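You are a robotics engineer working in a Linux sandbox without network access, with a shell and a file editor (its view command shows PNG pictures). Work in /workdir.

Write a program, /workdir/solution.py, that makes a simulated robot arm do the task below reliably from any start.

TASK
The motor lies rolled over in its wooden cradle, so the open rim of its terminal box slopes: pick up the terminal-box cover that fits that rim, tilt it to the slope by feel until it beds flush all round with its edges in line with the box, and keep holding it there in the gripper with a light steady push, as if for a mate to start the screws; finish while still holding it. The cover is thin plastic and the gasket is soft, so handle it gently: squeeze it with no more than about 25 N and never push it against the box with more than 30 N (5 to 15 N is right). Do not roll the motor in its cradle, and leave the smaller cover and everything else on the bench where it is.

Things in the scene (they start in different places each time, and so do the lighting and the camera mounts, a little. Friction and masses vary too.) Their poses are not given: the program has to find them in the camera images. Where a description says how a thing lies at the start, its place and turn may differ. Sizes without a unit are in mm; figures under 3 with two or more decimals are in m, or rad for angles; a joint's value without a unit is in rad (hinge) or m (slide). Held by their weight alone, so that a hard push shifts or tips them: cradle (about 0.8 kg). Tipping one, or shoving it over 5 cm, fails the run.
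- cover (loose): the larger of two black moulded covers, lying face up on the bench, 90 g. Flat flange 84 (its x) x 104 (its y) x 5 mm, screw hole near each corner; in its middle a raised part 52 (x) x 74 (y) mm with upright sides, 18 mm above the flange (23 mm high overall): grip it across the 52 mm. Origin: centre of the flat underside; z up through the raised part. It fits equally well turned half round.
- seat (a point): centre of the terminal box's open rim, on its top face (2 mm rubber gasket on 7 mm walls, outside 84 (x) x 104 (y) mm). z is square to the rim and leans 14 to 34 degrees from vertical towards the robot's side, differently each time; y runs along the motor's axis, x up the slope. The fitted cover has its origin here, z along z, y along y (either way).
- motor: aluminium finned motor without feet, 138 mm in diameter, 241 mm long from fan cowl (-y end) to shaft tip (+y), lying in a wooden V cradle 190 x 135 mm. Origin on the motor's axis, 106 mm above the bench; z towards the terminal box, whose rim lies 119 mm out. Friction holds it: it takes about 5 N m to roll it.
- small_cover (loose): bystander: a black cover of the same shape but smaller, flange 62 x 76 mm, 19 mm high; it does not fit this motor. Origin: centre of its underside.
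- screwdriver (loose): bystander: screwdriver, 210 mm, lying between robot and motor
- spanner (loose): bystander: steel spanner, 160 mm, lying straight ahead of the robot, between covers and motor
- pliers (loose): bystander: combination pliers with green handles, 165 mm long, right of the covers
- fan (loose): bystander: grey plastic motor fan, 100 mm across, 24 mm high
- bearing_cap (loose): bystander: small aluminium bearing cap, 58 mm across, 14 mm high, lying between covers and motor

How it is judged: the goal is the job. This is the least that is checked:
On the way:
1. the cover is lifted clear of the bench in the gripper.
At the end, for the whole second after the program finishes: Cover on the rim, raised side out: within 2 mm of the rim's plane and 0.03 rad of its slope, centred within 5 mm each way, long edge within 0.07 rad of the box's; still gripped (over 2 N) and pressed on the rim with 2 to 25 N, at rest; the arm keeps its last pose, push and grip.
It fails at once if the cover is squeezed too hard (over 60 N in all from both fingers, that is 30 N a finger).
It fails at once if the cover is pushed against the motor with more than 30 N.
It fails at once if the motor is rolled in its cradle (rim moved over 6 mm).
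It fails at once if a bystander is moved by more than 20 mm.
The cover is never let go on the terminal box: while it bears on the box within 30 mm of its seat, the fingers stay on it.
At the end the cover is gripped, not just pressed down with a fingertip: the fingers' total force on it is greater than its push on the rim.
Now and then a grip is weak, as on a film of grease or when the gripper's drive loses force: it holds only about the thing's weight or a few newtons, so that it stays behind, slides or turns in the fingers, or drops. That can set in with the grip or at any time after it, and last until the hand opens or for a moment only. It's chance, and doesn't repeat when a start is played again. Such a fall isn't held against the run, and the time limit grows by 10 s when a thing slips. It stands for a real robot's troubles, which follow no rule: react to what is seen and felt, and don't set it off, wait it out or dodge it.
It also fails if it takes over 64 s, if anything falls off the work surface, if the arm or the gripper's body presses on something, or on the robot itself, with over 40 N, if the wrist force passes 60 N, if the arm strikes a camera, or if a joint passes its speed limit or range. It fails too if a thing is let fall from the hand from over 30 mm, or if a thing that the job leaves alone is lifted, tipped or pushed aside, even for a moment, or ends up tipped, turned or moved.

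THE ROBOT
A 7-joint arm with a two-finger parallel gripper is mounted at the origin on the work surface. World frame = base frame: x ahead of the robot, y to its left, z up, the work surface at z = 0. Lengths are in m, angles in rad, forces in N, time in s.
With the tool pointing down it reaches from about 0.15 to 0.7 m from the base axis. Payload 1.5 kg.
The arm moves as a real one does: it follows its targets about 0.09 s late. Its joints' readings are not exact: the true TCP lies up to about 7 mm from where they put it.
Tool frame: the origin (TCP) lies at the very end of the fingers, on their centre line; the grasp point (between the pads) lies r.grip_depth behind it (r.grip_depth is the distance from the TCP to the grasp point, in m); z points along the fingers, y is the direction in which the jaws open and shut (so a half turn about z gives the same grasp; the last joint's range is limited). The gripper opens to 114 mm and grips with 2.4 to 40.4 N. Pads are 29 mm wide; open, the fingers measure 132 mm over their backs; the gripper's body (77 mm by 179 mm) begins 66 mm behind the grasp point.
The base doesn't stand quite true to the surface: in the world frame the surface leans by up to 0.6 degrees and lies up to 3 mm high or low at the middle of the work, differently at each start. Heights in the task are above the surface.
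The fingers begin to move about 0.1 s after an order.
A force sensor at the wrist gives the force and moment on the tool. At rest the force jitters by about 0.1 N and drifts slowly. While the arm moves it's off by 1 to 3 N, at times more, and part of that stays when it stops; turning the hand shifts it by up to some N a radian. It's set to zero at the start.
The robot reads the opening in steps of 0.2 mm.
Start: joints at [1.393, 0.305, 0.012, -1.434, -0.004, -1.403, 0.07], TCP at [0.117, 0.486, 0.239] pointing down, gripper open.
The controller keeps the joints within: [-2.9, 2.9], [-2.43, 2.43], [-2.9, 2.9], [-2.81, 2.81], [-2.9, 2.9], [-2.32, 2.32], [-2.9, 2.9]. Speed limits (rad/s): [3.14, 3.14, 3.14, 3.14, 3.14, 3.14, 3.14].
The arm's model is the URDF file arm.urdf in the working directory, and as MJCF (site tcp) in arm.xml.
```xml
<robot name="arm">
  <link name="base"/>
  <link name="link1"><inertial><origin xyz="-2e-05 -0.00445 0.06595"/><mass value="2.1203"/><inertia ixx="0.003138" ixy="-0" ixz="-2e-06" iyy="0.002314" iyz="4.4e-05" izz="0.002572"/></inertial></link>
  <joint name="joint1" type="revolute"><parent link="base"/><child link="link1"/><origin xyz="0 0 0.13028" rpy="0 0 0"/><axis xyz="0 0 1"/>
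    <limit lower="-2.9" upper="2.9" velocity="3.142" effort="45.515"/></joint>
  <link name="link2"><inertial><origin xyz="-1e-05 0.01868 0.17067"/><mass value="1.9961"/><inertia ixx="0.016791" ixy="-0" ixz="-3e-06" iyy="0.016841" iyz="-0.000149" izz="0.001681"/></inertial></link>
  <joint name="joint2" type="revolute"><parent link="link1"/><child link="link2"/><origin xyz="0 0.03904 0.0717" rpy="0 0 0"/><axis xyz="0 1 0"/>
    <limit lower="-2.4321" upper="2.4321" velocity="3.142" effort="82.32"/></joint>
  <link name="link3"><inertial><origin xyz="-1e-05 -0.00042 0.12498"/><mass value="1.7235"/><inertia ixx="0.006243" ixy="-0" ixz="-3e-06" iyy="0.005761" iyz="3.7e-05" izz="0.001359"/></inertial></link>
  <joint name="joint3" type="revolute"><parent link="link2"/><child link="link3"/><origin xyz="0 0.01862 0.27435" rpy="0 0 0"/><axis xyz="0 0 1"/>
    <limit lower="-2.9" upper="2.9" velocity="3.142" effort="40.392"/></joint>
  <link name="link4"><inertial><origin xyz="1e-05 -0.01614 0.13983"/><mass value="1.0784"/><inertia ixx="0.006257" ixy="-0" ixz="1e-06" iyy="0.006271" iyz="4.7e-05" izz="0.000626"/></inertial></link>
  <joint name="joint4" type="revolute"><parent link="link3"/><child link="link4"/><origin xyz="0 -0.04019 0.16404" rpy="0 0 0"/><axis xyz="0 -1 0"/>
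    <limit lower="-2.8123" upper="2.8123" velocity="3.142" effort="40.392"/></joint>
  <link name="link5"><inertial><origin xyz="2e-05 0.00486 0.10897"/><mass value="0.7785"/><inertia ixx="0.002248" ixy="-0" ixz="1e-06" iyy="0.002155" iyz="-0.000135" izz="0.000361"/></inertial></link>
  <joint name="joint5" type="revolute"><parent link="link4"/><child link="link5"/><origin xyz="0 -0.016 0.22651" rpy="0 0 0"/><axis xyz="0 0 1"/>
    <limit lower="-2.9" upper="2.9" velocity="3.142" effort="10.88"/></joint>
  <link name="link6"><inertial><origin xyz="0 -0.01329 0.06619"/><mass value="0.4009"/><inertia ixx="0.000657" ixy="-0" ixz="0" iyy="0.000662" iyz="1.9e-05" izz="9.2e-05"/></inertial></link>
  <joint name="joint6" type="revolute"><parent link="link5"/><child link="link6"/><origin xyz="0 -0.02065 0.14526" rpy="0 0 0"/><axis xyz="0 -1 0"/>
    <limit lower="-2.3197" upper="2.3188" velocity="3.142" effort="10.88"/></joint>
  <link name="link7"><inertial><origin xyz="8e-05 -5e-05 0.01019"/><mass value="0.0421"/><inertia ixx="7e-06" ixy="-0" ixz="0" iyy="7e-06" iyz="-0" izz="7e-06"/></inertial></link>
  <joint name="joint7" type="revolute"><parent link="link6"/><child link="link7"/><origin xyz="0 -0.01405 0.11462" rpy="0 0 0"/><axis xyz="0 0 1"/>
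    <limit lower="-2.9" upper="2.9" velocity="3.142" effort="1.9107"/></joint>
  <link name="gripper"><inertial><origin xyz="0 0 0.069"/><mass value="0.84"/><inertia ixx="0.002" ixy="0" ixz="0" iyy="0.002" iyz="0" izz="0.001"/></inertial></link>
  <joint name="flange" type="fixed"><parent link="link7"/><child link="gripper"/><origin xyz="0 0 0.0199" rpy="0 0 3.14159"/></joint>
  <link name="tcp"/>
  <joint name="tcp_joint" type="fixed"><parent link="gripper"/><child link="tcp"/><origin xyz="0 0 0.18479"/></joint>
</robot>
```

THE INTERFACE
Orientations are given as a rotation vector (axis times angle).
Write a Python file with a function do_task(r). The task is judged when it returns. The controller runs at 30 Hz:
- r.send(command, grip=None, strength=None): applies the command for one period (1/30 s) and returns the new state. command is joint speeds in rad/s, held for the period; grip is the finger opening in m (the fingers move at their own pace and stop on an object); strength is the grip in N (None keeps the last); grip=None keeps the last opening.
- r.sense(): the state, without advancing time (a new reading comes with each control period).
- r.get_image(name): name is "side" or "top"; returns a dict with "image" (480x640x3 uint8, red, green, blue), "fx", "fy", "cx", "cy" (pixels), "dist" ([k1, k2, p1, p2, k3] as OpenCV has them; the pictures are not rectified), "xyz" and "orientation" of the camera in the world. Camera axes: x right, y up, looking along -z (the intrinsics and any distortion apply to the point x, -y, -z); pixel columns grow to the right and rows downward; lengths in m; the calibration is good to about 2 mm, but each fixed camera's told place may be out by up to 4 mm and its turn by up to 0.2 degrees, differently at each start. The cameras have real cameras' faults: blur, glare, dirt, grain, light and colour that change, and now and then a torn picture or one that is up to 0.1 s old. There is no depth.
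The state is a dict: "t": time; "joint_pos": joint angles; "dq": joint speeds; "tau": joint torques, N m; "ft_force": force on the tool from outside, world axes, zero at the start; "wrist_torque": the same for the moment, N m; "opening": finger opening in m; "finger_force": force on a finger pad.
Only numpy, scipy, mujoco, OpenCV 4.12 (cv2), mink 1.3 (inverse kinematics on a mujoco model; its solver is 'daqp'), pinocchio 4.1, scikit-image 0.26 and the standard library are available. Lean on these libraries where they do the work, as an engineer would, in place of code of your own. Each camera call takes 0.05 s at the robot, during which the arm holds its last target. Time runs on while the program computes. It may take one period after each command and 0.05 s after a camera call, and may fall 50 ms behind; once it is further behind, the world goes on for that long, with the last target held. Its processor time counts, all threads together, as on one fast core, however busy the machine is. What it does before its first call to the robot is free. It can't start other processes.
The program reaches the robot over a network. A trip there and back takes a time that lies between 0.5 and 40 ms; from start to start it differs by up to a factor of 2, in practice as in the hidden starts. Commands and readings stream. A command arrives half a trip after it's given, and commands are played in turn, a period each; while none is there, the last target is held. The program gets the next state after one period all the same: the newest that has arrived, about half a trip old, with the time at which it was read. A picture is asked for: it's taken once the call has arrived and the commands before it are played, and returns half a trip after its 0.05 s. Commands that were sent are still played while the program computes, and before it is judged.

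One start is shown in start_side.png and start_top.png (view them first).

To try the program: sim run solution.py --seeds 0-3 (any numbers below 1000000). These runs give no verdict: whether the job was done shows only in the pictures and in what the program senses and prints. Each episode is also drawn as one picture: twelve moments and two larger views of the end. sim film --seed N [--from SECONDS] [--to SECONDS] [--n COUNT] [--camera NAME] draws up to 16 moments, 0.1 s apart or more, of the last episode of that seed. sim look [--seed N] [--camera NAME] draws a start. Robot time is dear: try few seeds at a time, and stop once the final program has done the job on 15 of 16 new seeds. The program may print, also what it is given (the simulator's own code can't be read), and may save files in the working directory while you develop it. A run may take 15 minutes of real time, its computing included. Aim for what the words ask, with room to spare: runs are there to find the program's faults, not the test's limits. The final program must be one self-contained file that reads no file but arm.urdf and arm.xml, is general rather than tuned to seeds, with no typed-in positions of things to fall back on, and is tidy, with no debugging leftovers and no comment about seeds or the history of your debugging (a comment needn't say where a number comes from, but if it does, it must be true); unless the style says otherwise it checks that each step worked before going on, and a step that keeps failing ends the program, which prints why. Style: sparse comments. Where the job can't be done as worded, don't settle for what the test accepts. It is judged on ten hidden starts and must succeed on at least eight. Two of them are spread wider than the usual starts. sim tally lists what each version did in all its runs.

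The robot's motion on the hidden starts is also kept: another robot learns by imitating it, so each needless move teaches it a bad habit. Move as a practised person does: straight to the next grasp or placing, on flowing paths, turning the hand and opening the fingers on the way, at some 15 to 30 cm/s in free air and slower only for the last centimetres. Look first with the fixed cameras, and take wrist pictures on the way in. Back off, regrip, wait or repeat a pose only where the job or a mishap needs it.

View /workdir/start_side.png

View /workdir/start_top.png

```bash
cd /workdir; ls -la; cat arm.xml; sim --help; nproc; python -V
```

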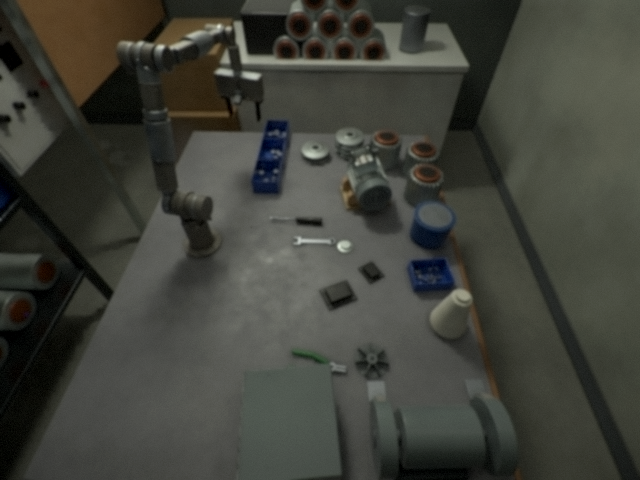

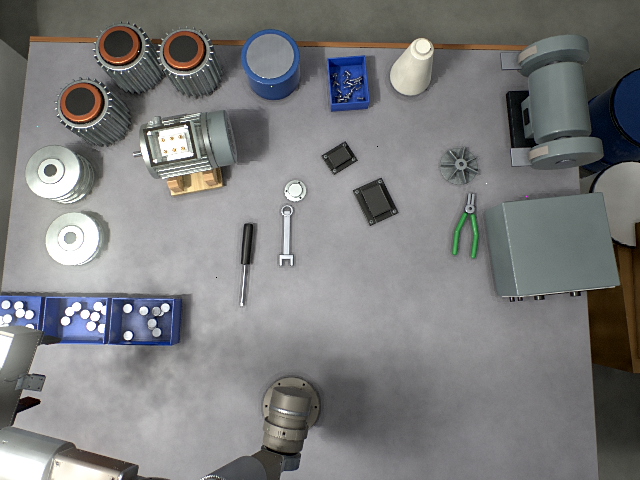

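```text
total 856
drwxr-xr-x  3 agent agent   4096 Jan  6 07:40 .
drwxr-xr-x 23 root  root    4096 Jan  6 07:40 ..
-rw-r--r--  1 agent agent   3461 Jan  1  1970 arm.urdf
-rw-r--r--  1 agent agent   2403 Jan  1  1970 arm.xml
drwxr-xr-x  2 agent agent   4096 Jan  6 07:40 pics
-rw-r--r--  1 agent agent 393577 Jan  1  1970 start_side.png
-rw-r--r--  1 agent agent 455912 Jan  1  1970 start_top.png
<mujoco model="arm">
  <compiler angle="radian" eulerseq="XYZ"/>
  <worldbody>
    <body name="link1" pos="0 0 0.13028" euler="0 0 0">
      <joint name="joint1" axis="0 0 1" range="-2.9 2.9" armature="0.22"/>
      <inertial pos="-2e-05 -0.00445 0.06595" mass="2.1203" fullinertia="0.003138 0.002314 0.002572 -0 -2e-06 4.4e-05"/>
      <body name="link2" pos="0 0.03904 0.0717" euler="0 0 0">
        <joint name="joint2" axis="0 1 0" range="-2.4321 2.4321" armature="0.391"/>
        <inertial pos="-1e-05 0.01868 0.17067" mass="1.9961" fullinertia="0.016791 0.016841 0.001681 -0 -3e-06 -0.000149"/>
        <body name="link3" pos="0 0.01862 0.27435" euler="0 0 0">
          <joint name="joint3" axis="0 0 1" range="-2.9 2.9" armature="0.102"/>
          <inertial pos="-1e-05 -0.00042 0.12498" mass="1.7235" fullinertia="0.006243 0.005761 0.001359 -0 -3e-06 3.7e-05"/>
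          <body name="link4" pos="0 -0.04019 0.16404" euler="0 0 0">
            <joint name="joint4" axis="0 -1 0" range="-2.8123 2.8123" armature="0.101"/>
            <inertial pos="1e-05 -0.01614 0.13983" mass="1.0784" fullinertia="0.006257 0.006271 0.000626 -0 1e-06 4.7e-05"/>
            <body name="link5" pos="0 -0.016 0.22651" euler="0 0 0">
              <joint name="joint5" axis="0 0 1" range="-2.9 2.9" armature="0.0219"/>
              <inertial pos="2e-05 0.00486 0.10897" mass="0.7785" fullinertia="0.002248 0.002155 0.000361 -0 1e-06 -0.000135"/>
              <body name="link6" pos="0 -0.02065 0.14526" euler="0 0 0">
                <joint name="joint6" axis="0 -1 0" range="-2.3197 2.3188" armature="0.0215"/>
                <inertial pos="0 -0.01329 0.06619" mass="0.4009" fullinertia="0.000657 0.000662 9.2e-05 -0 0 1.9e-05"/>
                <body name="link7" pos="0 -0.01405 0.11462" euler="0 0 0">
                  <joint name="joint7" axis="0 0 1" range="-2.9 2.9" armature="0.00223"/>
                  <inertial pos="8e-05 -5e-05 0.01019" mass="0.0421" fullinertia="7e-06 7e-06 7e-06 -0 0 -0"/>
                  <body name="gripper" pos="0 0 0.0199" euler="0 0 3.14159">
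                    <inertial pos="0 0 0.069" mass="0.84" diaginertia="0.002 0.002 0.001"/>
                    <site name="tcp" pos="0 0 0.18479"/>
                  </body>
                </body>
              </body>
            </body>
          </body>
        </body>
      </body>
    </body>
  </worldbody>
</mujoco>usage: sim [-h] {run,look,film,tally} ...

positional arguments:
  {run,look,film,tally}

options:
  -h, --help            show this help message and exit
4
Python 3.13.15
```

```bash
cd /workdir; for c in run look film tally; do sim $c --help; done; ls pics; sim look --seed 1 --camera top; sim look --seed 2; ls -la pics
```

```text
usage: sim run [-h] [--seeds SEEDS] [--film] program

positional arguments:
  program

options:
  -h, --help     show this help message and exit
  --seeds SEEDS
  --film
usage: sim look [-h] [--seed SEED] [--camera CAMERA]

options:
  -h, --help       show this help message and exit
  --seed SEED
  --camera CAMERA
usage: sim film [-h] [--seed SEED] [--from START] [--to STOP] [--n N]
                [--camera CAMERA]

options:
  -h, --help       show this help message and exit
  --seed SEED
  --from START
  --to STOP
  --n N
  --camera CAMERA
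usage: sim tally [-h] [program]

positional arguments:
  program

options:
  -h, --help  show this help message and exit
picture: /workdir/pics/look_1.png
picture: /workdir/pics/look_2.png
total 852
drwxr-xr-x 2 agent agent   4096 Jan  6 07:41 .
drwxr-xr-x 3 agent agent   4096 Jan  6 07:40 ..
-rw-r--r-- 1 agent agent 470435 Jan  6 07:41 look_1.png
-rw-r--r-- 1 agent agent 390009 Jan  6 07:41 look_2.png
```

View /workdir/pics/look_1.png

View /workdir/pics/look_2.png

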